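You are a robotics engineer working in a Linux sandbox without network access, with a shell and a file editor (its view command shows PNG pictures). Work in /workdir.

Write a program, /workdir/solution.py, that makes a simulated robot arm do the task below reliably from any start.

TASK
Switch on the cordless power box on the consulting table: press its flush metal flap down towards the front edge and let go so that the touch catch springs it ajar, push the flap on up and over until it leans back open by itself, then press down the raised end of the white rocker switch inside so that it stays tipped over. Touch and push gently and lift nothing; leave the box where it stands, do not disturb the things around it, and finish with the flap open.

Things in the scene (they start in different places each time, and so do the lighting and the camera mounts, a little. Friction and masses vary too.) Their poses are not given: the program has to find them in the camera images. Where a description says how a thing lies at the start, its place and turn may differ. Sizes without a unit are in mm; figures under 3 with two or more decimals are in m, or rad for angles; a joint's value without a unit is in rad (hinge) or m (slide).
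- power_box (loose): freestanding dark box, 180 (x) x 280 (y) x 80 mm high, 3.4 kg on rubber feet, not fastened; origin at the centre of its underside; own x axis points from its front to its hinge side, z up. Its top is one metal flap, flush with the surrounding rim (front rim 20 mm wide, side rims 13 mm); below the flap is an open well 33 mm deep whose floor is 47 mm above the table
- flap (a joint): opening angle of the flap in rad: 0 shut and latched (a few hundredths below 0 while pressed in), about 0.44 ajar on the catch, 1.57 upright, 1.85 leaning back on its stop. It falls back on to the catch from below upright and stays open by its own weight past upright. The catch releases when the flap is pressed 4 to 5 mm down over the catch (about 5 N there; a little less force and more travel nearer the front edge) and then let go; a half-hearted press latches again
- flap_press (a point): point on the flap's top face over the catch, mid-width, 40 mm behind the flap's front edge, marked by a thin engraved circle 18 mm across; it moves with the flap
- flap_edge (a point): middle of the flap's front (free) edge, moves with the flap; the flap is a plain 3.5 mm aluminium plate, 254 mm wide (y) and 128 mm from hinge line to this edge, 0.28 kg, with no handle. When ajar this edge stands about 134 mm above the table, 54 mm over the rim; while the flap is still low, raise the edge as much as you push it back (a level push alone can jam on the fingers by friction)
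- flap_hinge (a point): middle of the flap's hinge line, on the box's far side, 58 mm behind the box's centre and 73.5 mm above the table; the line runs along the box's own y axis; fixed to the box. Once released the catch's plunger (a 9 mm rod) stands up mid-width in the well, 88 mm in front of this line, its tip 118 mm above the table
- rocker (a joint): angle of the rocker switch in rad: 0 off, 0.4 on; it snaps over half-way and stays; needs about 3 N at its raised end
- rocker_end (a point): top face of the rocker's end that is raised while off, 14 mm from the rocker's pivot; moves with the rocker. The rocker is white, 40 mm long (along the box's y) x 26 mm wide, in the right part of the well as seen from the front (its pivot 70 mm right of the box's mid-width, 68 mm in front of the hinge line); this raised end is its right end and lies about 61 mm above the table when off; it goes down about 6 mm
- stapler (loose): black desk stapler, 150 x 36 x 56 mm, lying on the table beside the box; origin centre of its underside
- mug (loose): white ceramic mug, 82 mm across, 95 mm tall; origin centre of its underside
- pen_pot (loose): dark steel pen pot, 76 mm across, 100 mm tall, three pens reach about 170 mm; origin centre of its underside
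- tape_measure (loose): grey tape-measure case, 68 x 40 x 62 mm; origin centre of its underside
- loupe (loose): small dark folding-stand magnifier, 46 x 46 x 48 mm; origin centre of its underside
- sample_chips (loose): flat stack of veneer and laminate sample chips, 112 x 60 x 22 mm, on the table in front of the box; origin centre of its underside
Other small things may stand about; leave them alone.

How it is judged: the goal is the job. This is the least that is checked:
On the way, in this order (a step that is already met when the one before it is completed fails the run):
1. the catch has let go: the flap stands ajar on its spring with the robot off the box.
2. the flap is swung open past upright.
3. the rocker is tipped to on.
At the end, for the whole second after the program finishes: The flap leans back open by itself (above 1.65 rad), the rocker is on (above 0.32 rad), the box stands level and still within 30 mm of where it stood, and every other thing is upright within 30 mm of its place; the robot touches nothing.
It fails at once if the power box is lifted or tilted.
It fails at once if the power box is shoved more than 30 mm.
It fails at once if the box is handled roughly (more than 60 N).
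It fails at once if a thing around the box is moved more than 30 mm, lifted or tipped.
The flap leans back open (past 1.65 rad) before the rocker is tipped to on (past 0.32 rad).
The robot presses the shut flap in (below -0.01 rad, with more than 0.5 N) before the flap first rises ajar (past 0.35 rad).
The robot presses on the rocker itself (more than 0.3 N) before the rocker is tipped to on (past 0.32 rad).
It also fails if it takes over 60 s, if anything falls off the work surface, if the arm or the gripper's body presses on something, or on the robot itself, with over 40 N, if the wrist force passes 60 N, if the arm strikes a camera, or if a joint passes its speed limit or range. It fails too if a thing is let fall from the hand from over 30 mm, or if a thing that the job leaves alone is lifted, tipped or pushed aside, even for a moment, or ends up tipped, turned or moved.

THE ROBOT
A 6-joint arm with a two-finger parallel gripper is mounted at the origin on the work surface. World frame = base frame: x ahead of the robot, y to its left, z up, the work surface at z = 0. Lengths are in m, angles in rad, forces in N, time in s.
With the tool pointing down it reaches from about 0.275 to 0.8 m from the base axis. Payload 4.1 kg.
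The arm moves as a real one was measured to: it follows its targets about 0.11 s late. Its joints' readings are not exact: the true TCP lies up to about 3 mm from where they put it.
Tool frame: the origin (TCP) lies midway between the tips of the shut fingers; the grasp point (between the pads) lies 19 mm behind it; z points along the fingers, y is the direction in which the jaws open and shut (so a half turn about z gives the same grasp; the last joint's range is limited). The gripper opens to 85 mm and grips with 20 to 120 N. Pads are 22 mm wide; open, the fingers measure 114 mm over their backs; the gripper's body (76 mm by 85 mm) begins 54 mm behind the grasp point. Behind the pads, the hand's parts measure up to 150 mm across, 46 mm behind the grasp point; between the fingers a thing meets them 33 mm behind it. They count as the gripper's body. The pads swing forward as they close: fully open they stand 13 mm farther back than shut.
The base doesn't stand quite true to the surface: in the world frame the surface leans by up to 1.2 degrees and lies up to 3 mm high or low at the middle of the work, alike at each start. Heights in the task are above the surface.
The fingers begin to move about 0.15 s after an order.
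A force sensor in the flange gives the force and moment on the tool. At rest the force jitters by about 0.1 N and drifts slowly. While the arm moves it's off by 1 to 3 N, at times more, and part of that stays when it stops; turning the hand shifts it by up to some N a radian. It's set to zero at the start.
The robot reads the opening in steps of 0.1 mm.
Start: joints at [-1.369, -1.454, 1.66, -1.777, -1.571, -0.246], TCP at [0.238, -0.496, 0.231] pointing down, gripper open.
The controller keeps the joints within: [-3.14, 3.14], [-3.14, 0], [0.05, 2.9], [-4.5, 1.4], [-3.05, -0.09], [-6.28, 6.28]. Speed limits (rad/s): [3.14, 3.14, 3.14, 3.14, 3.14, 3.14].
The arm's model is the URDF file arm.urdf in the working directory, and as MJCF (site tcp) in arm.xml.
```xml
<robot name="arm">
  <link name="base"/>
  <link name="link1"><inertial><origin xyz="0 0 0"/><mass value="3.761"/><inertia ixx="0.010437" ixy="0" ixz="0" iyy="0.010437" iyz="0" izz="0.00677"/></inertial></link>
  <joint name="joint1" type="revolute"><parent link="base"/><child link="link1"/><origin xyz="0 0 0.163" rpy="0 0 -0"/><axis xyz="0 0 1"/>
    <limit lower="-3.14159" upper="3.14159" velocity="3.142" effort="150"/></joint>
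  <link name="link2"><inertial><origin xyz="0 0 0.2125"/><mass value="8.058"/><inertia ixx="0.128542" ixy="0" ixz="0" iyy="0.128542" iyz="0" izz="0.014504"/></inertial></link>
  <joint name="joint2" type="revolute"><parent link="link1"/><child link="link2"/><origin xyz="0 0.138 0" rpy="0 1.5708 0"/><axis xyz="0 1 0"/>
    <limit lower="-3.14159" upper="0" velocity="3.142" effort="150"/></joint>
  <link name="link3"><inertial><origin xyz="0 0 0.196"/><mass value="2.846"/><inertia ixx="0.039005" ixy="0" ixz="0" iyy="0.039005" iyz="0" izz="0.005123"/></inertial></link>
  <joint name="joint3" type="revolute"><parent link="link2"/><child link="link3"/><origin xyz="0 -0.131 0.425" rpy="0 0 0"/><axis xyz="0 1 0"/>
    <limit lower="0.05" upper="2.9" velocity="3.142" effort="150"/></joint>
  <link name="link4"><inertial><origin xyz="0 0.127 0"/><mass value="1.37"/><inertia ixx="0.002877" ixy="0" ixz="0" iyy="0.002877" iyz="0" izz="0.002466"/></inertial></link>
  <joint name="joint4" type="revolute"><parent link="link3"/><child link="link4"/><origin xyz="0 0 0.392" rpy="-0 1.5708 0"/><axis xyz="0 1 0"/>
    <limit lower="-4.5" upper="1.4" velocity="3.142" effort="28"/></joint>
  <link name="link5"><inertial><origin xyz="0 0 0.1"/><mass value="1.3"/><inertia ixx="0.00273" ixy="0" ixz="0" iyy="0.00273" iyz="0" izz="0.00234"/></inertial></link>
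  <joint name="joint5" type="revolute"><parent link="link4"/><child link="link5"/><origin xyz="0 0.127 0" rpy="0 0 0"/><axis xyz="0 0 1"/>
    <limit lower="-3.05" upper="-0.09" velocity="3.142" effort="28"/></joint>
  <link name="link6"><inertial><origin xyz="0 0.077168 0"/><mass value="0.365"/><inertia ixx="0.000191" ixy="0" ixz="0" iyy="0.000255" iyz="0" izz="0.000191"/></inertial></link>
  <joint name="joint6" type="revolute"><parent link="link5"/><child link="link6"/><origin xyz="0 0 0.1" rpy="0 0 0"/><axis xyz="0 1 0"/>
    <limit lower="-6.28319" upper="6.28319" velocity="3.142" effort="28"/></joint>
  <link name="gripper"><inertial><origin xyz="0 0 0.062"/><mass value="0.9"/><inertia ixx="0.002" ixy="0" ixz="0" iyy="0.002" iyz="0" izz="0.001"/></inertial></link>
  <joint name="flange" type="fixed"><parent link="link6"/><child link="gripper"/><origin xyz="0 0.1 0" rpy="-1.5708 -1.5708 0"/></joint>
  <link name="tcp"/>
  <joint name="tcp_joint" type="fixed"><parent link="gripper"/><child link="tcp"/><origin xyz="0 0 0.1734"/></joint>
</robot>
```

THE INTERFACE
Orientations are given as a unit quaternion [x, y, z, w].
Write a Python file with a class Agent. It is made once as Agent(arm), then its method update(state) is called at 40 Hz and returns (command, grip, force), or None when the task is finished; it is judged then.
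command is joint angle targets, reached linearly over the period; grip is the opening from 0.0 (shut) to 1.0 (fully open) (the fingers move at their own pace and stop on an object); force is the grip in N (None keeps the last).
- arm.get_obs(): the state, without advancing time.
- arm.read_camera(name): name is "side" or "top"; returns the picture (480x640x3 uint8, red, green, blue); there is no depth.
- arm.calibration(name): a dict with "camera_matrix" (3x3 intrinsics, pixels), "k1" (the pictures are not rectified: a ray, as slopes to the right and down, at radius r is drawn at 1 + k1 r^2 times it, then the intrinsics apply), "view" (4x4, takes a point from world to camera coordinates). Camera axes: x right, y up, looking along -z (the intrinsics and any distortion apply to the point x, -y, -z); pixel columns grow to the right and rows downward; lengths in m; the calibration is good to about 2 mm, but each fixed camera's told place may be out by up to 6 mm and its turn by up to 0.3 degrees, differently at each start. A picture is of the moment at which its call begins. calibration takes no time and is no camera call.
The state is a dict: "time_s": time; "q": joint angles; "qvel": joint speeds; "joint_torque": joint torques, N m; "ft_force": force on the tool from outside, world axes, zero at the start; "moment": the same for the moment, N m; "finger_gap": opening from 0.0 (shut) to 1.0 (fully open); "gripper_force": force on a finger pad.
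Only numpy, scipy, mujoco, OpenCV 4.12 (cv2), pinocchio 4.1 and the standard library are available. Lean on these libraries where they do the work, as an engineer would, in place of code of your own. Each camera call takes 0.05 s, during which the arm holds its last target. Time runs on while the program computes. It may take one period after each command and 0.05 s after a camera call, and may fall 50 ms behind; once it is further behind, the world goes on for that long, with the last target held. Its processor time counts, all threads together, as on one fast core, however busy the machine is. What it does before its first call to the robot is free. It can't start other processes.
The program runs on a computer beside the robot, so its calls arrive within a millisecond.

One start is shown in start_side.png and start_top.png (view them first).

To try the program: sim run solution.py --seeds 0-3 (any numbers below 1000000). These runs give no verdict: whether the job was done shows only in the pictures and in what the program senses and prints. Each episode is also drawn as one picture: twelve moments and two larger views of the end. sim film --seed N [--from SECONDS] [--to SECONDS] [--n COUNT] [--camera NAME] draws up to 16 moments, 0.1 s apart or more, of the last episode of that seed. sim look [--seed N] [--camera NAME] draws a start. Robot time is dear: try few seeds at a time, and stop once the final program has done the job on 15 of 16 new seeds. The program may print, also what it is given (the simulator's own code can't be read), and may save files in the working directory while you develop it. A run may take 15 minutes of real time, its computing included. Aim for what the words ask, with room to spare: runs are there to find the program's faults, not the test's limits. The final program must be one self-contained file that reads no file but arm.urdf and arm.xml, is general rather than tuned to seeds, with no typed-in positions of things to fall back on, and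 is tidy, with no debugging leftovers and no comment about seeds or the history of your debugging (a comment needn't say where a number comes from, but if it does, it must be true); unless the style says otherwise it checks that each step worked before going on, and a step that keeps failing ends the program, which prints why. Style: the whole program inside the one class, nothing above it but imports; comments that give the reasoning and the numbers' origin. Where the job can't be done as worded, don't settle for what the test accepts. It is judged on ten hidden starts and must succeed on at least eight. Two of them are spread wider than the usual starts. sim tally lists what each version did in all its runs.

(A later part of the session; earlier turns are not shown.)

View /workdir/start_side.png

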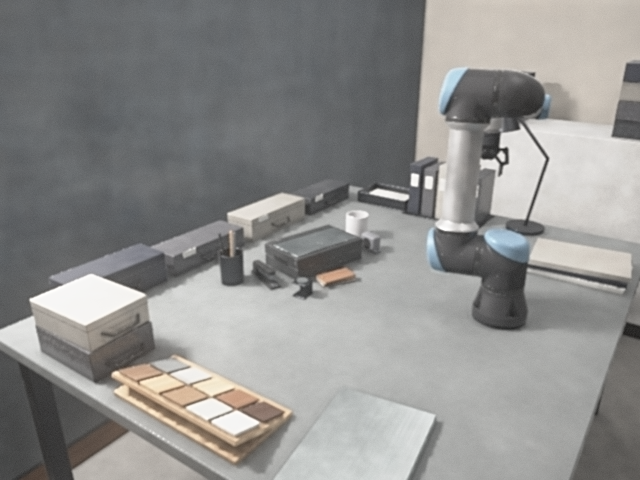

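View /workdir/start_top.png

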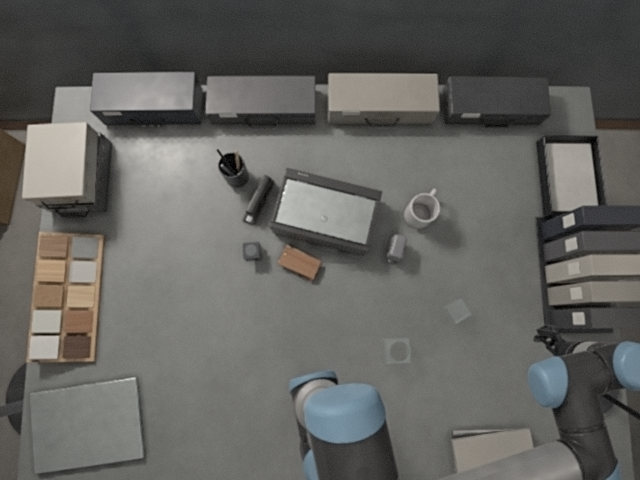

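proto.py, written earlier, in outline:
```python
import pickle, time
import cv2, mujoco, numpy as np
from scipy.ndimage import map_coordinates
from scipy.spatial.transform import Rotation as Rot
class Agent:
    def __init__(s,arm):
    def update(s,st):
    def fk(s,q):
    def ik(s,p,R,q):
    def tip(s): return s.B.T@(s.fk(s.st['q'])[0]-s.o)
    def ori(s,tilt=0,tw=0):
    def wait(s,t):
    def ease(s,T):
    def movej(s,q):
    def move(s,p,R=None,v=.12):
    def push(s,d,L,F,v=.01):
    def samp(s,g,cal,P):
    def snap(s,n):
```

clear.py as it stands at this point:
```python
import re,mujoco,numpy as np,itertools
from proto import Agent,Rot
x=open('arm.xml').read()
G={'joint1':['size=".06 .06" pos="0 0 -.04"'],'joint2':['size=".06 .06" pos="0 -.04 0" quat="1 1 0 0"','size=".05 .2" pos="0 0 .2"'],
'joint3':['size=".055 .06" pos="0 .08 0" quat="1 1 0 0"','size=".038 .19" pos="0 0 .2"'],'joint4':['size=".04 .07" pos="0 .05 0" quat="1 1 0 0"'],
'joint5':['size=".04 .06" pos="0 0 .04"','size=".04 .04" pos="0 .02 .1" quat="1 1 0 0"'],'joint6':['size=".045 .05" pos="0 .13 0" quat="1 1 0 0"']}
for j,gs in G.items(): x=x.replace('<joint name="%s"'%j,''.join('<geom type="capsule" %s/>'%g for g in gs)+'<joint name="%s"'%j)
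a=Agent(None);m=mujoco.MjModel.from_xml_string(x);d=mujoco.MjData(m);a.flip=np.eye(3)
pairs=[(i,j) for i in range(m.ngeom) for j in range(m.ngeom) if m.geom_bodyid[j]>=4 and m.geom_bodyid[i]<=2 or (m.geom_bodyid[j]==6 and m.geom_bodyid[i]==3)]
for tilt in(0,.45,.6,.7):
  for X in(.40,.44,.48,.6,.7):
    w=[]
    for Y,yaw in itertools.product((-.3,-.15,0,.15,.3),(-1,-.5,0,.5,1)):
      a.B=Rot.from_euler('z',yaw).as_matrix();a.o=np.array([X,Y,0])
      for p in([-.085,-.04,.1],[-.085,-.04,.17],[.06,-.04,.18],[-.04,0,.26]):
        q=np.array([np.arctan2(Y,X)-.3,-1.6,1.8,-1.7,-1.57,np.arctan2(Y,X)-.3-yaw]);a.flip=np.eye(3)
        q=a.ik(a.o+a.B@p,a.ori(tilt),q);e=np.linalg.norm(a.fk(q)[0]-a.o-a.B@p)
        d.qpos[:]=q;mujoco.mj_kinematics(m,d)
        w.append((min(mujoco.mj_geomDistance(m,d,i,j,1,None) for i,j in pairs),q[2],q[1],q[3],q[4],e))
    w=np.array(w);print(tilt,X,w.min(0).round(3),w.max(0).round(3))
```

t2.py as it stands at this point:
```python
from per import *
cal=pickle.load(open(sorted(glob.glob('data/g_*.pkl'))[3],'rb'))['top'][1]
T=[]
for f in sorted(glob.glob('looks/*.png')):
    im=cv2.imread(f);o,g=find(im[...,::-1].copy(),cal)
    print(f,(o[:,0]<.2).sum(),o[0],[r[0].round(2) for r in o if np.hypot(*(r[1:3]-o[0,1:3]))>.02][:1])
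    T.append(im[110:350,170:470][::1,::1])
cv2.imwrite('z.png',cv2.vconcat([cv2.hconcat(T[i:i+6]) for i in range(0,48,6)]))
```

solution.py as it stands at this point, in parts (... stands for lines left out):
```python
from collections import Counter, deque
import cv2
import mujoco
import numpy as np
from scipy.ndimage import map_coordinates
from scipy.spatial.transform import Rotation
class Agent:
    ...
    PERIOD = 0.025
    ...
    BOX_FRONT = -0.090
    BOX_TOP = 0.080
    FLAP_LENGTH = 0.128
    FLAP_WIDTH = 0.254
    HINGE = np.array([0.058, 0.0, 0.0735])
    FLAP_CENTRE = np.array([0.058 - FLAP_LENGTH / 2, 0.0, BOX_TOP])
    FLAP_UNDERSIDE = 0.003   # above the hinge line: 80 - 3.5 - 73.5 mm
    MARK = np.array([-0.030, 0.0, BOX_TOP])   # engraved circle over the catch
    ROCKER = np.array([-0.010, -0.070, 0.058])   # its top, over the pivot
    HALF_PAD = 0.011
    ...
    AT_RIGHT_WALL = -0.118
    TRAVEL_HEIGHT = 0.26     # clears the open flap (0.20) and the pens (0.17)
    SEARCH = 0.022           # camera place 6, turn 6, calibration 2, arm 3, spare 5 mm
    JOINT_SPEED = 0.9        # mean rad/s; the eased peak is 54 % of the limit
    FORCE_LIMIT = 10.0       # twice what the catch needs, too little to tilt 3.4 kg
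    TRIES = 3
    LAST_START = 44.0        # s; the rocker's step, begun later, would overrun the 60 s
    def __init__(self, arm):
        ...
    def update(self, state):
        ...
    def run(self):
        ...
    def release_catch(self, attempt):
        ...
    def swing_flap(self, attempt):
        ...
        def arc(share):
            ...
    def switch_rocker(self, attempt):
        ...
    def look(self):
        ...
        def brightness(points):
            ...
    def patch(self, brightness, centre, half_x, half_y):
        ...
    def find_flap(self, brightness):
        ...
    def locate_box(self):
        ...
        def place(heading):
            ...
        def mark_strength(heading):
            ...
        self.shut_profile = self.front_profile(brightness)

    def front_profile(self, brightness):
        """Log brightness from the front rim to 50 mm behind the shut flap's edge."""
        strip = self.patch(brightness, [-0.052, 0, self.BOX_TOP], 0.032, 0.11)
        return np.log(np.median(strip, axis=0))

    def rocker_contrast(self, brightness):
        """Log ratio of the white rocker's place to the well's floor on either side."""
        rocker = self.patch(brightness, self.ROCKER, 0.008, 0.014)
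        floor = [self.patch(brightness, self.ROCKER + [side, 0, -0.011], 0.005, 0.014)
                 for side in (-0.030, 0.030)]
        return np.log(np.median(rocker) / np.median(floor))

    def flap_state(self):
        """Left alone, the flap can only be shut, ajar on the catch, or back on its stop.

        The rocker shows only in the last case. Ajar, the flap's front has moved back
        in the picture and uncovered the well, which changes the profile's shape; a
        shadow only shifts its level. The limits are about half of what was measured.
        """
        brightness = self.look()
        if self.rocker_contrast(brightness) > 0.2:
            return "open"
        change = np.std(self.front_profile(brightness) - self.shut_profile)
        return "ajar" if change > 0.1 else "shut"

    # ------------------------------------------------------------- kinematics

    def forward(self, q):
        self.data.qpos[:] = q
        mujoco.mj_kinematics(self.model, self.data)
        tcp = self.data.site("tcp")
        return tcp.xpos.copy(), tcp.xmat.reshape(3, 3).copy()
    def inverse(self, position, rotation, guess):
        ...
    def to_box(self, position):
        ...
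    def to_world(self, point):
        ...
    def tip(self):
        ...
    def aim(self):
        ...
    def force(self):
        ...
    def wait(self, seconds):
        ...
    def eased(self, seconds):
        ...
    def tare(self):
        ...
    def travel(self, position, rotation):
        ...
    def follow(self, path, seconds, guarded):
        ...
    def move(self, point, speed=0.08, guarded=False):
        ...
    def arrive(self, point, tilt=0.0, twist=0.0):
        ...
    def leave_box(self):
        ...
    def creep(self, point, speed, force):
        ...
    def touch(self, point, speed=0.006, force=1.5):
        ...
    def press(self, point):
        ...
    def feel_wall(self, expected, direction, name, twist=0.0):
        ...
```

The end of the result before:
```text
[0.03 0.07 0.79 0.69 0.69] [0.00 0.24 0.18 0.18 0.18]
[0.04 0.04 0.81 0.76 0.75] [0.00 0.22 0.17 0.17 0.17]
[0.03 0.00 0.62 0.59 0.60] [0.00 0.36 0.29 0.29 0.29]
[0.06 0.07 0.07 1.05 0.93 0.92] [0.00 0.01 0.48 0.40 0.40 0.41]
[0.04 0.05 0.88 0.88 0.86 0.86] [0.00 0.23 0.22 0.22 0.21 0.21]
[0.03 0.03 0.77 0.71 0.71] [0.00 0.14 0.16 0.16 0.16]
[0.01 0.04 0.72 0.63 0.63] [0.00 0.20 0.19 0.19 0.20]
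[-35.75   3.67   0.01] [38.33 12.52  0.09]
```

```bash
cd /workdir; python3 - <<'E'
s=open('solution.py').read()
def between(a,b,new):
    global s
    i=s.index(a);j=s.index(b,i)
    s=s[:i]+new+s[j:]
between("    def rocker_contrast","    # ------------------------------------------------------------- kinematics",'''    def rocker_contrast(self, brightness):
        """Log ratio of light to dark where the white rocker sits in its black frame."""
        # Set back 8 mm, so that the patch never peeps under the edge of a flap ajar.
        around = self.patch(brightness, self.ROCKER + [0.008, 0, 0], 0.012, 0.027)
        dark, light = np.percentile(around, [10, 90])
        return np.log(light / dark)

    def flap_state(self):
        """Left alone, the flap can only be shut, ajar on the catch, or back on its stop."""
        brightness = self.look()
        # The rocker shows only when the flap is open. In sample pictures its contrast
        # was about 0.6 or more, the plain flap's under 0.1.
        if self.rocker_contrast(brightness) > 0.3:
            return "open"
        # Ajar, the flap uncovers the well's front, which changes the profile's shape (a
        # shadow mostly shifts its level): by over 0.13 in samples, against 0.01 if shut.
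        change = np.std(self.front_profile(brightness) - self.shut_profile)
        return "ajar" if change > 0.05 else "shut"

''')
open('solution.py','w').write(s)
E
cat solution.py; sim run solution.py --seeds 2000-2003
```

```text
from collections import Counter, deque

import cv2
import mujoco
import numpy as np
from scipy.ndimage import map_coordinates
from scipy.spatial.transform import Rotation


class Agent:
    """Opens the power box's flap and switches its rocker on, with shut fingers.

    The top camera finds the box. Camera mount and arm together can be over 10 mm
    out, too much for a 40 mm rocker, so three light touches correct the estimate:
    the box's front (x), the flap's top (z) and the well's right wall (y). The flap's
    state is checked by camera after each step, the rocker's by touch.

    Steps are generators that set self.target and yield once per control period.
    Points are in the box's frame (x front to hinge, y left, z up), in metres.
    """

    PERIOD = 0.025

    # The box and the fingers, from the task's description.
    BOX_FRONT = -0.090
    BOX_TOP = 0.080
    FLAP_LENGTH = 0.128
    FLAP_WIDTH = 0.254
    HINGE = np.array([0.058, 0.0, 0.0735])
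    FLAP_CENTRE = np.array([0.058 - FLAP_LENGTH / 2, 0.0, BOX_TOP])
    FLAP_UNDERSIDE = 0.003   # above the hinge line: 80 - 3.5 - 73.5 mm
    MARK = np.array([-0.030, 0.0, BOX_TOP])   # engraved circle over the catch
    ROCKER = np.array([-0.010, -0.070, 0.058])   # its top, over the pivot
    HALF_PAD = 0.011
    # The pads meet the well's two side walls 236 mm apart, measured by touch.
    AT_RIGHT_WALL = -0.118

    TRAVEL_HEIGHT = 0.26     # clears the open flap (0.20) and the pens (0.17)
    SEARCH = 0.022           # camera place 6, turn 6, calibration 2, arm 3, spare 5 mm
    JOINT_SPEED = 0.9        # mean rad/s; the eased peak is 54 % of the limit
    FORCE_LIMIT = 10.0       # twice what the catch needs, too little to tilt 3.4 kg
    TRIES = 3
    LAST_START = 44.0        # s; the rocker's step, begun later, would overrun the 60 s

    def __init__(self, arm):
        self.arm = arm
        self.model = mujoco.MjModel.from_xml_path("arm.xml")
        self.data = mujoco.MjData(self.model)
        self.state = None
        self.target = None
        self.forces = deque(maxlen=6)
        self.offset = np.zeros(3)   # the force sensor's reading when last at rest
        self.axes = None            # the box's axes in the world
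        self.seen_origin = None     # its origin as the camera sees it
        self.origin = None          # its origin as the arm feels it
        self.shut_profile = None
        self.script = self.run()

    def update(self, state):
        self.state = state
        self.forces.append(np.array(state["ft_force"]))
        if self.target is None:
            self.target = np.array(state["q"])
        try:
            next(self.script)
        except StopIteration:
            return None
        except RuntimeError as error:
            print(f"Gave up: {error}.")
            return None
        return self.target, 0.0, 40.0

    # ---------------------------------------------------------------- the job

    def run(self):
        """Do the step that the flap's state calls for, then look at what came of it."""
        self.locate_box()
        steps = {"shut": self.release_catch, "ajar": self.swing_flap, "open": self.switch_rocker}
        aims = {"shut": "ajar", "ajar": "open", "open": "open"}
        tries = Counter()
        flap = "shut"
        while True:
            before, trouble = flap, None
            try:
                yield from steps[before](tries[before])
            except RuntimeError as error:
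                trouble = str(error)
            tries[before] += 1
            yield from self.leave_box()
            flap = self.flap_state()
            if trouble or flap != aims[before]:
                print(f"{steps[before].__name__} failed: {trouble or 'the flap is ' + flap}.")
            elif before == "open":
                print("Done: the flap is open and the rocker is on.")
                return
            if tries[flap] == self.TRIES:
                raise RuntimeError(f"{steps[flap].__name__} was tried {self.TRIES} times")
            if self.state["time_s"] > self.LAST_START:
                raise RuntimeError(f"no time left for {steps[flap].__name__}")

    def release_catch(self, attempt):
        # Feel the box's front at mid-width, 10 mm below its top; the things that
        # lie on that side are lower.
        front = np.array([self.BOX_FRONT - self.HALF_PAD, 0.0, self.BOX_TOP - 0.010])
        yield from self.feel_wall(front, np.array([1.0, 0, 0]), "box's front")

        # The pads' hinge-side edge bears on the tilting flap, so that edge goes over
        # the catch. Surface and arm leave the height up to about 10 mm in doubt.
        spot = self.MARK - [self.HALF_PAD, 0, 0]
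        yield from self.move([self.aim()[0], 0.0, self.BOX_TOP + 0.018])
        yield from self.move(spot + [0, 0, 0.013], guarded=True)
        met = yield from self.touch(spot - [0, 0, 0.013])
        if met is None:
            raise RuntimeError("did not feel the flap")
        self.origin[2] += met[2] - spot[2]

        # The catch needs 4 to 5 mm; a hard stop was measured at about 6.2 mm.
        yield from self.press(spot - [0, 0, 0.0056 + 0.001 * attempt])
        # Let go slowly, so that the flap follows the fingers up and isn't flung.
        yield from self.move(spot + [0, 0, 0.060], speed=0.05)

    def swing_flap(self, attempt):
        # Tilted fingers reach under the edge; much more tilt would fold the wrist
        # against the upper arm when the box is near.
        tilt = 0.5
        along = np.array([np.sin(tilt), 0, -np.cos(tilt)])
        upper_side = np.array([np.cos(tilt), 0, np.sin(tilt)])
        # Start 10 mm of arc below the edge (ajar is 0.44 rad). At the end the tips,
        # which lead the edge, hold the flap at about 1.7 rad: well past upright,
        # and short of its stop, against which a push would tilt the box.
        first, last = 0.36, 1.62 + 0.04 * attempt

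        def arc(share):
            # The fingers travel with the edge, so friction cannot jam it. Their
            # overlap shrinks, so whatever slip there is drags the edge upwards.
            angle = first + share * (last - first)
            overlap = 0.027 - 0.007 * share
            edge = (self.HINGE
                    + self.FLAP_LENGTH * np.array([-np.cos(angle), 0, np.sin(angle)])
                    + self.FLAP_UNDERSIDE * np.array([np.sin(angle), 0, np.cos(angle)]))
            beside_plunger = np.array([0, -0.035, 0])
            return edge + beside_plunger + overlap * along - self.HALF_PAD * upper_side

        yield from self.arrive(arc(0) - 0.055 * along, tilt=tilt)
        yield from self.move(arc(0), speed=0.06, guarded=True)
        yield from self.follow(arc, 3.5, guarded=True)
        yield from self.wait(0.5)

    def switch_rocker(self, attempt):
        # With the jaws across the rocker, the pads' flat 22 mm side faces the wall.
        # Staying 3 mm forward of its middle gives the knuckles more room to the flap.
        x = self.ROCKER[0] - 0.003
        clear = self.BOX_TOP - 0.009   # below the rim, 10 mm above the rocker
        wall = np.array([x, self.AT_RIGHT_WALL, clear])
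        yield from self.feel_wall(wall, np.array([0, -1.0, 0]), "well's wall", twist=np.pi / 2)

        # The pads then cover 7 to 29 mm from the pivot, so they bear on the raised half only.
        y = self.ROCKER[1] - 0.018
        yield from self.move([x, y, clear - 0.003])
        raised = yield from self.touch([x, y, self.ROCKER[2] - 0.002])
        if raised is None:
            raise RuntimeError("felt no raised end on the rocker")
        # The tip was measured to snap over after 4 mm and bottom out after 7 mm.
        yield from self.press([x, y, raised[2] - 0.0058 - 0.001 * attempt])

        # Let go and feel again: a rocker that stayed over is no longer in the way.
        yield from self.move([x, y, raised[2] + 0.003], speed=0.03)
        if (yield from self.touch([x, y, raised[2] - 0.004])) is not None:
            raise RuntimeError("the rocker did not stay over")

    # ----------------------------------------------------------------- vision

    def look(self):
        """Take a top picture; return a function from world points to brightness."""
        grey = cv2.cvtColor(self.arm.read_camera("top"), cv2.COLOR_RGB2GRAY).astype(np.float32)
        calibration = self.arm.calibration("top")
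        view = np.asarray(calibration["view"])
        intrinsics = np.asarray(calibration["camera_matrix"])

        def brightness(points):
            local = points @ view[:3, :3].T + view[:3, 3]
            slopes = local[..., :2] * [1, -1] / -local[..., 2:]
            slopes *= 1 + calibration["k1"] * np.sum(slopes ** 2, axis=-1, keepdims=True)
            pixels = slopes @ intrinsics[:2, :2].T + intrinsics[:2, 2]
            return map_coordinates(grey, [pixels[..., 1], pixels[..., 0]], order=1, mode="nearest")

        return brightness

    def patch(self, brightness, centre, half_x, half_y):
        """Brightness samples over a level rectangle given in the box's frame."""
        x, y = np.meshgrid(np.linspace(-half_x, half_x, 15), np.linspace(-half_y, half_y, 31))
        points = np.stack([x, y, np.zeros_like(x)], axis=-1) + centre
        return brightness(self.seen_origin + points @ self.axes.T)

    def find_flap(self, brightness):
        """World centre and yaw (up to a half turn) of the shut flap, or None.

        It is a light rectangle of known size inside a dark rim. The picture is
        resampled to scale at the flap's height, over all the arm can reach ahead,
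        and cut at many grey levels, as the lighting varies.
        """
        cell, corner = 0.002, np.array([0.15, -0.65])
        x, y = np.meshgrid(np.arange(corner[0], 0.95, cell), np.arange(corner[1], 0.65, cell))
        plan = brightness(np.stack([x, y, np.full_like(x, self.BOX_TOP)], axis=-1))
        plan = cv2.GaussianBlur(plan, (0, 0), 1.0)
        # In sample pictures the flap's misfit was under 0.1, all others' over 0.4.
        found, least_misfit = None, 0.25
        for level in np.geomspace(15, 245, 40):
            mask = (plan > level).astype(np.uint8)
            for outline in cv2.findContours(mask, cv2.RETR_LIST, cv2.CHAIN_APPROX_SIMPLE)[0]:
                area = cv2.contourArea(outline) * cell ** 2
                if area < 0.7 * self.FLAP_LENGTH * self.FLAP_WIDTH:
                    continue
                centre, sides, degrees = cv2.minAreaRect(outline)
                length, width = np.sort(sides) * cell
                misfit = (abs(length / self.FLAP_LENGTH - 1) + abs(width / self.FLAP_WIDTH - 1)
                          + 1 - area / (length * width))
                if misfit < least_misfit:
                    yaw = np.radians(degrees + (90 if sides[0] > sides[1] else 0))
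                    found, least_misfit = (corner + cell * np.array(centre), yaw), misfit
        return found

    def locate_box(self):
        for _ in range(self.TRIES):
            brightness = self.look()
            found = self.find_flap(brightness)
            if found is not None:
                break
        else:
            raise RuntimeError("the top camera shows no shut flap")
        centre, yaw = found

        def place(heading):
            self.axes = Rotation.from_euler("z", heading).as_matrix()
            self.seen_origin = np.r_[centre, self.BOX_TOP] - self.axes @ self.FLAP_CENTRE

        def mark_strength(heading):
            place(heading)
            return self.patch(brightness, self.MARK, 0.011, 0.011).std()

        # The engraved circle tells the front from the hinge side. Unless it is
        # clearly on the far half, the front is the side that faces the robot.
        if centre @ [np.cos(yaw), np.sin(yaw)] < 0:
            yaw += np.pi
        if mark_strength(yaw + np.pi) > 2 * mark_strength(yaw):
            yaw += np.pi
        place(yaw)
        self.origin = self.seen_origin.copy()
        self.shut_profile = self.front_profile(brightness)

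    def front_profile(self, brightness):
        """Log brightness from the front rim to 50 mm behind the shut flap's edge."""
        strip = self.patch(brightness, [-0.052, 0, self.BOX_TOP], 0.032, 0.11)
        return np.log(np.median(strip, axis=0))

    def rocker_contrast(self, brightness):
        """Log ratio of light to dark where the white rocker sits in its black frame."""
        # Set back 8 mm, so that the patch never peeps under the edge of a flap ajar.
        around = self.patch(brightness, self.ROCKER + [0.008, 0, 0], 0.012, 0.027)
        dark, light = np.percentile(around, [10, 90])
        return np.log(light / dark)

    def flap_state(self):
        """Left alone, the flap can only be shut, ajar on the catch, or back on its stop."""
        brightness = self.look()
        # The rocker shows only when the flap is open. In sample pictures its contrast
        # was about 0.6 or more, the plain flap's under 0.1.
        if self.rocker_contrast(brightness) > 0.3:
            return "open"
        # Ajar, the flap uncovers the well's front, which changes the profile's shape (a
        # shadow mostly shifts its level): by over 0.13 in samples, against 0.01 if shut.
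        change = np.std(self.front_profile(brightness) - self.shut_profile)
        return "ajar" if change > 0.05 else "shut"

    # ------------------------------------------------------------- kinematics

    def forward(self, q):
        self.data.qpos[:] = q
        mujoco.mj_kinematics(self.model, self.data)
        tcp = self.data.site("tcp")
        return tcp.xpos.copy(), tcp.xmat.reshape(3, 3).copy()

    def inverse(self, position, rotation, guess):
        """Damped Newton steps from a nearby guess, which keeps the arm's posture."""
        q, jacobian = guess.copy(), np.zeros((6, 6))
        low, high = self.model.jnt_range.T
        for _ in range(100):
            here, turn = self.forward(q)
            error = np.r_[position - here, Rotation.from_matrix(rotation @ turn.T).as_rotvec()]
            if np.abs(error).max() < 1e-6:
                return q
            mujoco.mj_comPos(self.model, self.data)
            mujoco.mj_jacSite(self.model, self.data, jacobian[:3], jacobian[3:],
                              self.model.site("tcp").id)
            step = np.linalg.solve(jacobian.T @ jacobian + 1e-5 * np.eye(6), jacobian.T @ error)
            q = np.clip(q + step / max(1.0, np.abs(step).max() / 0.2), low + 0.03, high - 0.03)
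        raise RuntimeError(f"the point {np.round(position, 3)} is out of reach")

    def to_box(self, position):
        return self.axes.T @ (position - self.origin)

    def to_world(self, point):
        return self.origin + self.axes @ point

    def tip(self):
        """Where the fingertips are now, which lags where they were sent."""
        return self.to_box(self.forward(self.state["q"])[0])

    def aim(self):
        """Where the fingertips were last sent."""
        return self.to_box(self.forward(self.target)[0])

    def force(self):
        """Force on the hand in the box's axes, averaged over two readings."""
        return self.axes.T @ ((self.forces[-1] + self.forces[-2]) / 2 - self.offset)

    # ----------------------------------------------------------------- motion

    def wait(self, seconds):
        for _ in range(round(seconds / self.PERIOD)):
            yield

    def eased(self, seconds):
        """Minimum-jerk progress from 0 to 1, one value per period."""
        t = np.linspace(0, 1, int(seconds / self.PERIOD) + 2)[1:]
        return t ** 3 * (10 - 15 * t + 6 * t ** 2)

    def tare(self):
        """Rest, then note the force sensor's offset, which changes with every move."""
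        yield from self.wait(0.35)
        self.offset = np.mean(self.forces, axis=0)

    def travel(self, position, rotation):
        """Joint move to a world pose, for use at travel height only."""
        start, here = self.target, self.forward(self.target)[0]
        guess = start.copy()
        guess[0] += np.arctan2(position[1], position[0]) - np.arctan2(here[1], here[0])
        goal = self.inverse(position, rotation, guess)
        # A half turn of the hand gives the same shape: take the nearer one.
        goal[5] -= np.pi * np.round((goal[5] - start[5]) / np.pi)
        for share in self.eased(max(0.6, np.abs(goal - start).max() / self.JOINT_SPEED)):
            self.target = start + share * (goal - start)
            yield

    def follow(self, path, seconds, guarded):
        """Carry the fingertips along path(0..1) without turning the hand."""
        rotation = self.forward(self.target)[1]
        for share in self.eased(seconds):
            if guarded and np.linalg.norm(self.force()) > self.FORCE_LIMIT:
                raise RuntimeError("the hand met something unexpected")
            self.target = self.inverse(self.to_world(path(share)), rotation, self.target)
            yield

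    def move(self, point, speed=0.08, guarded=False):
        start = self.aim()
        way = point - start
        yield from self.follow(lambda share: start + share * way,
                               max(0.35, np.linalg.norm(way) / speed), guarded)

    def arrive(self, point, tilt=0.0, twist=0.0):
        """Come straight down to a point. The jaws lie along the hinge unless twisted;
        a tilt points the fingers towards the hinge."""
        hand = Rotation.from_euler("YZX", [-tilt, twist, np.pi]).as_matrix()
        yield from self.travel(self.to_world([*point[:2], self.TRAVEL_HEIGHT]), self.axes @ hand)
        yield from self.tare()
        yield from self.move(point, speed=0.12, guarded=True)

    def leave_box(self):
        """Draw the fingers back along themselves, rise, and clear the camera's view."""
        pointing = self.axes.T @ self.forward(self.target)[1][:, 2]
        back = self.aim() - 0.05 * pointing
        yield from self.move([*back[:2], min(back[2], self.TRAVEL_HEIGHT)], speed=0.12)
        yield from self.move([*back[:2], self.TRAVEL_HEIGHT], speed=0.2)
        # Swing 0.85 rad off the box, across the table's middle, where there is room.
        bearing = np.arctan2(self.origin[1], self.origin[0])
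        swing = Rotation.from_euler("z", -np.copysign(0.85, bearing)).as_matrix()
        park = swing @ [0.45 * np.cos(bearing), 0.45 * np.sin(bearing), self.TRAVEL_HEIGHT]
        yield from self.travel(park, swing @ self.axes @ np.diag([1.0, -1.0, -1.0]))
        yield from self.wait(0.25)

    # ------------------------------------------------------------------ touch

    def creep(self, point, speed, force):
        """Go slowly towards a point; return where the resistance passed force, or None."""
        start, rotation = self.aim(), self.forward(self.target)[1]
        distance = np.linalg.norm(point - start)
        direction = (point - start) / distance
        # The extra 0.2 s lets the lagging arm arrive.
        for time in np.arange(self.PERIOD, distance / speed + 0.2, self.PERIOD):
            if -self.force() @ direction > force:
                # The target is ahead of the arm; call it back before the force builds.
                met = self.tip()
                self.target = self.inverse(self.to_world(met), rotation, self.target)
                return met
            goal = start + direction * min(distance, speed * time)
            self.target = self.inverse(self.to_world(goal), rotation, self.target)
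            yield
        return None

    def touch(self, point, speed=0.006, force=1.5):
        """Feel towards a point; return where something was met, or None.

        At 6 mm/s the arm's 0.11 s lag overruns by under 1 mm, and the sensor was
        seen to stray by up to 1 N; 1.5 N is above that and half the rocker's 3 N.
        """
        yield from self.tare()
        return (yield from self.creep(point, speed, force))

    def press(self, point):
        """Press on from a touch, down to a point or until a hard stop is felt."""
        yield from self.creep(point, 0.004, 0.8 * self.FORCE_LIMIT)

    def feel_wall(self, expected, direction, name, twist=0.0):
        """Touch an upright face, shift the box's origin to agree, and back off."""
        yield from self.arrive(expected - self.SEARCH * direction, twist=twist)
        # The hand gives more sideways than downwards, so this touch may be quicker.
        met = yield from self.touch(expected + self.SEARCH * direction, speed=0.009, force=2.0)
        if met is None:
            raise RuntimeError(f"did not feel the {name}")
        self.origin += self.axes @ direction * ((met - expected) @ direction)
        yield from self.move(expected - 0.006 * direction)
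seed 2000: ran (41.78 s, 0.07 s of it while the program computed)
  peaks (forces smoothed over 0.04 s; joint_speed as a share of its limit): {'wrist_N': 9.42, 'joint_speed': 0.52}
  printed:
    Done: the flap is open and the rocker is on.
seed 2001: ran (41.66 s, 0.06 s of it while the program computed)
  peaks (forces smoothed over 0.04 s; joint_speed as a share of its limit): {'wrist_N': 7.3, 'joint_speed': 0.53}
  printed:
    Done: the flap is open and the rocker is on.
seed 2002: ran (42.1 s, 0.1 s of it while the program computed)
  peaks (forces smoothed over 0.04 s; joint_speed as a share of its limit): {'wrist_N': 12.03, 'joint_speed': 0.53}
  printed:
    Done: the flap is open and the rocker is on.
seed 2003: ran (40.91 s, 0.16 s of it while the program computed)
  peaks (forces smoothed over 0.04 s; joint_speed as a share of its limit): {'wrist_N': 9.45, 'joint_speed': 0.53}
  printed:
    Done: the flap is open and the rocker is on.
seed 2000 drawn, picture: /workdir/pics/film_25_2000.png
seed 2001 drawn, picture: /workdir/pics/film_25_2001.png
seed 2002 drawn, picture: /workdir/pics/film_25_2002.png
seed 2003 drawn, picture: /workdir/pics/film_25_2003.png
4 run
```

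```bash
cd /workdir; python3 - <<'E'
s=open('solution.py').read()
a='''        # Let go and feel again: a rocker that stayed over is no longer in the way.
        yield from self.move([x, y, raised[2] + 0.003], speed=0.03)
        if (yield from self.touch([x, y, raised[2] - 0.004])) is not None:
'''
b='''        # Let go and feel again: a rocker that stayed over is no longer in the way. Feel
        # at least down to where it would lie level, in case the first touch was noise.
        yield from self.move([x, y, raised[2] + 0.003], speed=0.03)
        if (yield from self.touch([x, y, min(raised[2] - 0.004, self.ROCKER[2])])) is not None:
'''
assert a in s
s=s.replace(a,b)
s=s.replace("the things that\n        # lie on that side are lower.","the things that\n        # lie on that side are lower.")
s=s.replace("        # The pads then cover 7 to 29 mm from the pivot, so they bear on the raised half only.","        # The pads will cover 7 to 29 mm from the pivot: only the raised half.")
s=s.replace("        # The tip was measured to snap over after 4 mm and bottom out after 7 mm.","        # The end was measured to snap over after 4 mm and bottom out after 7 mm.")
open('solution.py','w').write(s)
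E
cat > wide.py <<'E'
import mujoco,numpy as np,itertools,pickle,glob,cv2
from solution import Agent,Rotation
exec(open('clear.py').read().split("a=Agent(None)")[0].replace("from proto import Agent,Rot",""))
m=mujoco.MjModel.from_xml_string(x);d=mujoco.MjData(m)
pairs=[(i,j) for i in range(m.ngeom) for j in range(m.ngeom) if m.geom_bodyid[j]>=4 and m.geom_bodyid[i]<=2 or (m.geom_bodyid[j]==6 and m.geom_bodyid[i]==3)]
cam=np.array([.286,0,1.28])
class F(Agent):
    def locate_box(s):
        s.axes=Rotation.from_euler('z',s.yaw).as_matrix();s.origin=s.o.copy();s.st=iter(['ajar','open','open']);s.n=0;s.occ=9
    def flap_state(s):
        d.qpos[:]=s.target;mujoco.mj_kinematics(m,d)
        for p in([-.085,.11,.08],[-.085,-.11,.08],[-.085,0,.08],[0,-.1,.06]):
            P=s.to_world(np.array(p));u=(P-cam)/np.linalg.norm(P-cam)
            for g in range(m.ngeom):
                C=d.geom_xpos[g]+np.linspace(-1,1,15)[:,None]*m.geom_size[g,1]*d.geom_xmat[g].reshape(3,3)[:,2]
                s.occ=min(s.occ,np.linalg.norm(np.cross(C-cam,u),axis=1).min()-m.geom_size[g,0])
        return next(s.st)
    def touch(s,p,speed=0,force=0):
        s.n+=1;p=(s.aim()+p)/2
        yield from s.move(p)
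        return None if s.n==5 else p
import io,contextlib
for X in(.42,.55,.72):
  W=[]
  for Y,yaw in itertools.product((-.32,-.1,0.01,.32),(-1,0,1)):
    a=F(None);a.o=np.array([X,Y,0]);a.yaw=yaw;q=np.array([-1.369,-1.454,1.66,-1.777,-1.571,-.246]);Q=[q];zs=[];out=io.StringIO()
    with contextlib.redirect_stdout(out):
      while (r:=a.update(dict(q=q,ft_force=np.zeros(3),time_s=len(Q)*.025))):
        q=r[0];Q.append(q);g=a.script;n=[]
        while g: n.append(g.gi_code.co_name);g=g.gi_yieldfrom
        if 'travel' in n: zs.append(a.forward(q)[0][2])
    Q=np.array(Q);c=9
    for q in Q[::10]:
        d.qpos[:]=q;mujoco.mj_kinematics(m,d);c=min(c,min(mujoco.mj_geomDistance(m,d,i,j,1,None) for i,j in pairs))
    if not out.getvalue().startswith('Done'):print(X,Y,yaw,out.getvalue())
    W.append((c,a.occ,min(zs),np.abs(np.diff(Q,axis=0)).max()/.025,np.abs(Q[:,5]).max(),len(Q)*.025))
  print(X,'self,occl,minz,speed,q6,T',np.min(W,0).round(3),np.max(W,0).round(3))
cal=pickle.load(open(sorted(glob.glob('data/g_*.pkl'))[3],'rb'))['top'][1]
class Arm:
    def read_camera(s,n): return s.im
    def calibration(s,n): return cal
a=Agent(Arm());rng=np.random.default_rng(0);E=[]
for f in sorted(glob.glob('looks/*.png')):
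    im=cv2.imread(f)[...,::-1].copy();a.arm.im=im;a.locate_box();o,B=a.origin,a.axes;e=[]
    for gain in(.35,1.5,np.linspace(.4,1.4,640)[None,:,None]):
        a.arm.im=np.clip(im*gain+rng.normal(0,4,im.shape),0,255).astype(np.uint8)
        try: a.locate_box();e+=[np.linalg.norm(a.origin-o)*1e3,np.degrees(np.abs(a.axes-B).max())]
        except RuntimeError: e+=[99,99]
    E.append(e)
print(np.max(E,0).round(1))
E
python3 wide.py
```

```text
0.42 self,occl,minz,speed,q6,T [ 0.041  0.043  0.232  1.675  0.983 29.125] [ 0.099  0.151  0.232  1.686  3.338 32.1  ]
0.55 self,occl,minz,speed,q6,T [ 0.07   0.091  0.232  1.676  0.97  29.275] [ 0.099  0.207  0.232  1.687  3.432 31.875]
0.72 -0.32 1 switch_rocker failed: the point [ 0.794 -0.383  0.26 ] is out of reach.
Gave up: generator raised StopIteration.

0.72 self,occl,minz,speed,q6,T [ 0.069  0.18   0.232  1.678  1.008 24.5  ] [ 0.098  0.275  0.232  1.687  3.503 31.775]
[1.  0.5 1.  0.6 1.4 0.4]
```

```bash
cd /workdir; sim run solution.py --seeds 3000-3007 | grep -v printed
```

```text
seed 3000: ran (41.37 s, 0.17 s of it while the program computed)
  peaks (forces smoothed over 0.04 s; joint_speed as a share of its limit): {'wrist_N': 11.62, 'joint_speed': 0.53}
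    Done: the flap is open and the rocker is on.
seed 3001: ran (41.78 s, 0.13 s of it while the program computed)
  peaks (forces smoothed over 0.04 s; joint_speed as a share of its limit): {'wrist_N': 8.65, 'joint_speed': 0.53}
    Done: the flap is open and the rocker is on.
seed 3002: ran (42.46 s, 0.18 s of it while the program computed)
  peaks (forces smoothed over 0.04 s; joint_speed as a share of its limit): {'wrist_N': 11.61, 'joint_speed': 0.52}
    Done: the flap is open and the rocker is on.
seed 3003: ran (41.73 s, 0.05 s of it while the program computed)
  peaks (forces smoothed over 0.04 s; joint_speed as a share of its limit): {'wrist_N': 10.69, 'joint_speed': 0.53}
    Done: the flap is open and the rocker is on.
seed 3004: ran (40.85 s, 0.07 s of it while the program computed)
  peaks (forces smoothed over 0.04 s; joint_speed as a share of its limit): {'wrist_N': 10.54, 'joint_speed': 0.52}
    Done: the flap is open and the rocker is on.
seed 3005: ran (40.62 s, 0.14 s of it while the program computed)
  peaks (forces smoothed over 0.04 s; joint_speed as a share of its limit): {'wrist_N': 10.1, 'joint_speed': 0.53}
    Done: the flap is open and the rocker is on.
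seed 3006: ran (41.61 s, 0.11 s of it while the program computed)
  peaks (forces smoothed over 0.04 s; joint_speed as a share of its limit): {'wrist_N': 8.04, 'joint_speed': 0.53}
    Done: the flap is open and the rocker is on.
seed 3007: ran (41.24 s, 0.17 s of it while the program computed)
  peaks (forces smoothed over 0.04 s; joint_speed as a share of its limit): {'wrist_N': 13.49, 'joint_speed': 0.53}
    Done: the flap is open and the rocker is on.
seed 3000 drawn, picture: /workdir/pics/film_33_3000.png
seed 3001 drawn, picture: /workdir/pics/film_33_3001.png
seed 3002 drawn, picture: /workdir/pics/film_33_3002.png
seed 3003 drawn, picture: /workdir/pics/film_33_3003.png
seed 3004 drawn, picture: /workdir/pics/film_33_3004.png
seed 3005 drawn, picture: /workdir/pics/film_33_3005.png
seed 3006 drawn, picture: /workdir/pics/film_33_3006.png
seed 3007 drawn, picture: /workdir/pics/film_33_3007.png
8 run
```

```bash
cd /workdir; sim run solution.py --seeds 3008-3015 | grep -v -e printed -e drawn; python3 - <<'E'
import cv2,glob
T=[];S=[]
for s in range(3000,3016):
    im=cv2.imread(glob.glob('pics/film_*_%d.png'%s)[0])
    T.append(cv2.resize(im[770:1010,130:470],None,fx=1.45,fy=1.45,interpolation=cv2.INTER_CUBIC))
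    S.append(cv2.hconcat([cv2.resize(im[85:160,90:190],(248,186),interpolation=cv2.INTER_CUBIC),cv2.resize(im[845:995,780:980],(248,186),interpolation=cv2.INTER_CUBIC)]))
cv2.imwrite('z.png',cv2.vconcat([cv2.hconcat(T[i:i+4]) for i in range(0,16,4)]))
cv2.imwrite('z2.png',cv2.vconcat([cv2.hconcat(S[i:i+4]) for i in range(0,16,4)]))
E
sim tally
```

View /workdir/z.png

View /workdir/z2.png

```text
seed 3008: ran (40.58 s, 0.12 s of it while the program computed)
  peaks (forces smoothed over 0.04 s; joint_speed as a share of its limit): {'wrist_N': 9.91, 'joint_speed': 0.53}
    Done: the flap is open and the rocker is on.
seed 3009: ran (41.81 s, 0.11 s of it while the program computed)
  peaks (forces smoothed over 0.04 s; joint_speed as a share of its limit): {'wrist_N': 8.18, 'joint_speed': 0.53}
    Done: the flap is open and the rocker is on.
seed 3010: ran (42.73 s, 0.16 s of it while the program computed)
  peaks (forces smoothed over 0.04 s; joint_speed as a share of its limit): {'wrist_N': 13.03, 'joint_speed': 0.52}
    Done: the flap is open and the rocker is on.
seed 3011: ran (41.05 s, 0.12 s of it while the program computed)
  peaks (forces smoothed over 0.04 s; joint_speed as a share of its limit): {'wrist_N': 12.1, 'joint_speed': 0.53}
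    Done: the flap is open and the rocker is on.
seed 3012: ran (41.45 s, 0.05 s of it while the program computed)
  peaks (forces smoothed over 0.04 s; joint_speed as a share of its limit): {'wrist_N': 8.08, 'joint_speed': 0.53}
    Done: the flap is open and the rocker is on.
seed 3013: ran (42.0 s, 0.15 s of it while the program computed)
  peaks (forces smoothed over 0.04 s; joint_speed as a share of its limit): {'wrist_N': 9.62, 'joint_speed': 0.52}
    Done: the flap is open and the rocker is on.
seed 3014: ran (43.87 s, 0.27 s of it while the program computed)
  peaks (forces smoothed over 0.04 s; joint_speed as a share of its limit): {'wrist_N': 7.43, 'joint_speed': 0.53}
    Done: the flap is open and the rocker is on.
seed 3015: ran (42.7 s, 0.12 s of it while the program computed)
  peaks (forces smoothed over 0.04 s; joint_speed as a share of its limit): {'wrist_N': 9.35, 'joint_speed': 0.52}
    Done: the flap is open and the rocker is on.
8 run
version 1, grab.py: 12 runs, on seeds 0-11; peak wrist force 0 N, highest fall 0 mm, largest shift of a thing to be left alone 0 mm
version 2, proto.py: 1 runs, on seeds 0; peak wrist force 33 N, highest fall 0 mm, largest shift of a thing to be left alone 0 mm
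version 3, dev.py: 3 runs, on seeds 1-3; peak wrist force 9 N, highest fall 0 mm, largest shift of a thing to be left alone 0 mm
version 4, dev.py: 1 runs, on seeds 7; peak wrist force 14 N, highest fall 0 mm, largest shift of a thing to be left alone 0 mm
version 5, dev.py: 1 runs, on seeds 10; peak wrist force 14 N, highest fall 0 mm, largest shift of a thing to be left alone 0 mm
version 6, dev.py: 1 runs, on seeds 10; peak wrist force 9 N, highest fall 0 mm, largest shift of a thing to be left alone 0 mm
version 7, dev.py: 2 runs, on seeds 120,133; peak wrist force 10 N, highest fall 0 mm, largest shift of a thing to be left alone 0 mm
version 8, solution.py: 4 runs, on seeds 2000-2003; peak wrist force 12 N, highest fall 0 mm, largest shift of a thing to be left alone 0 mm
version 9, solution.py as it stands: 16 runs, on seeds 3000-3015; peak wrist force 14 N, highest fall 0 mm, largest shift of a thing to be left alone 0 mm
```

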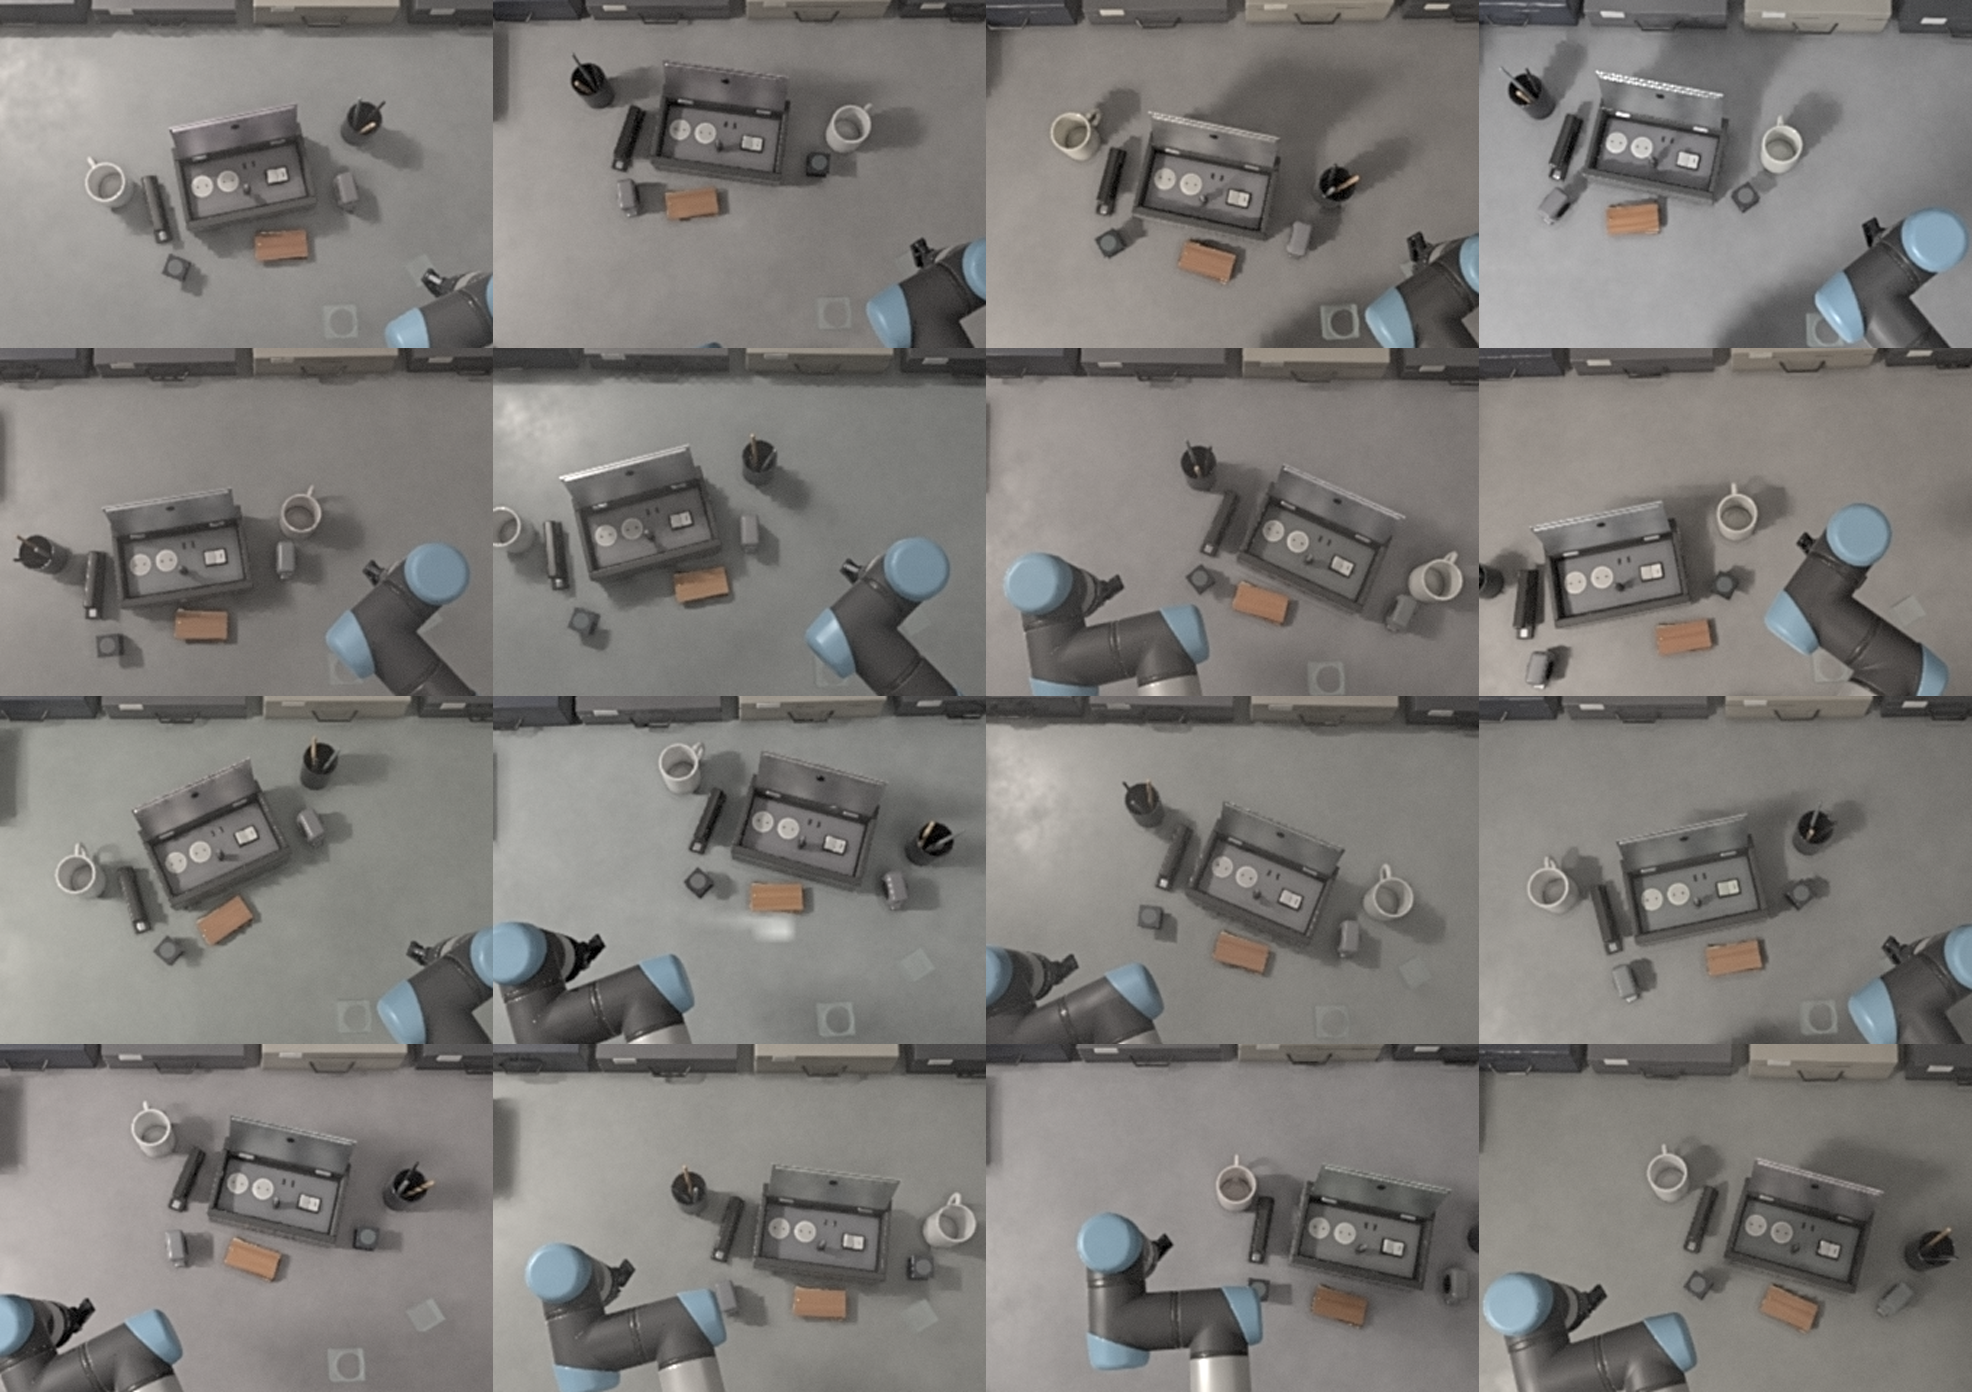

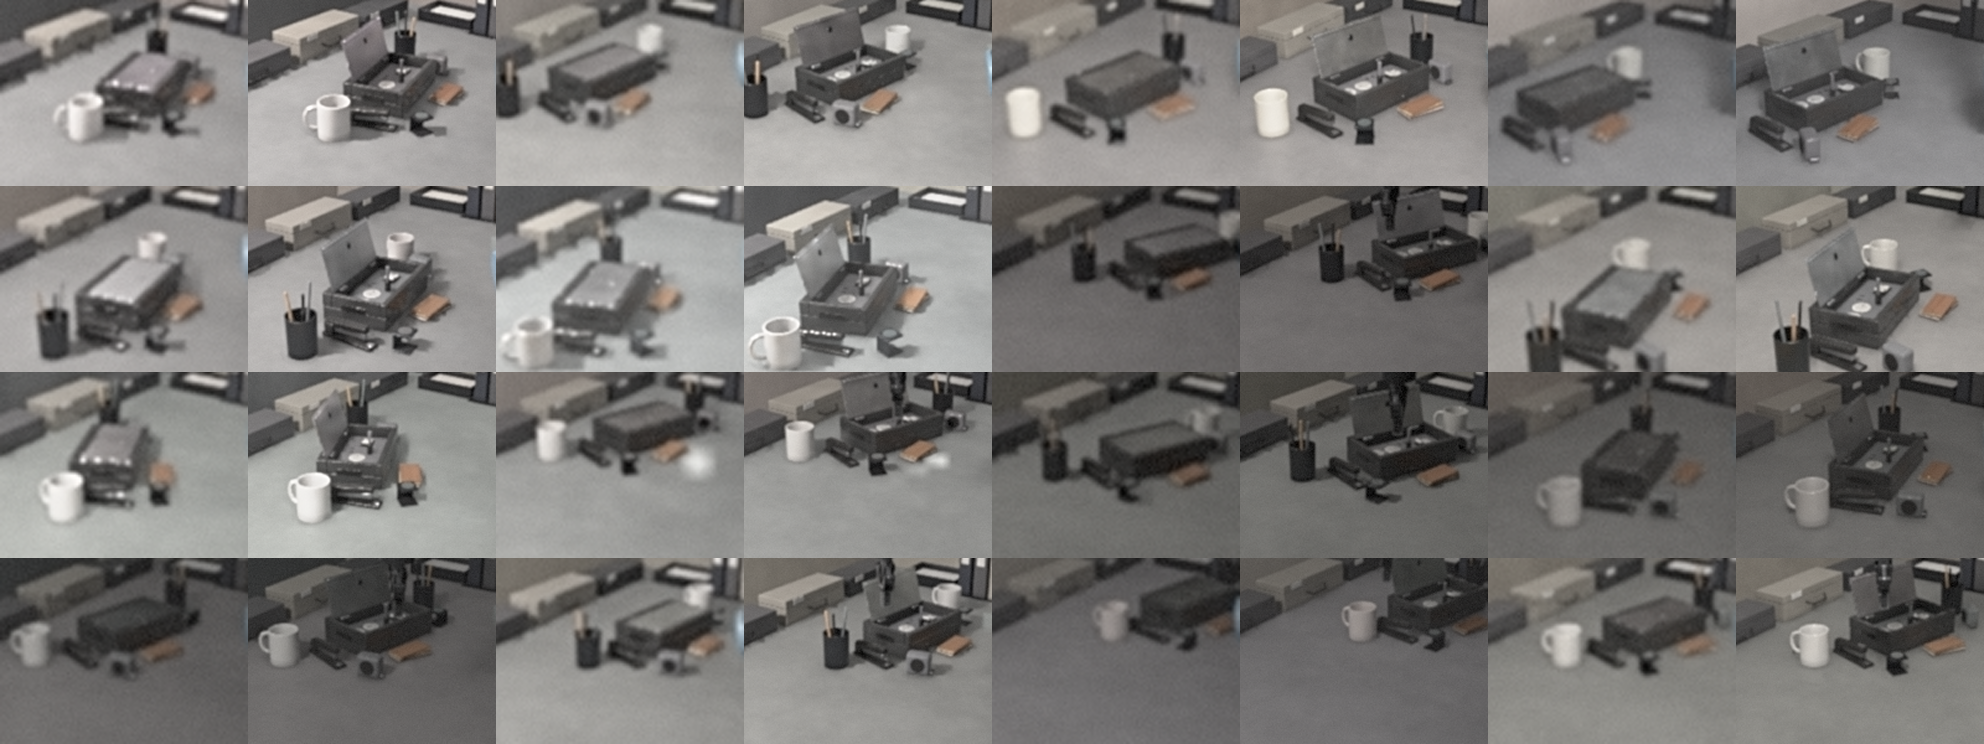

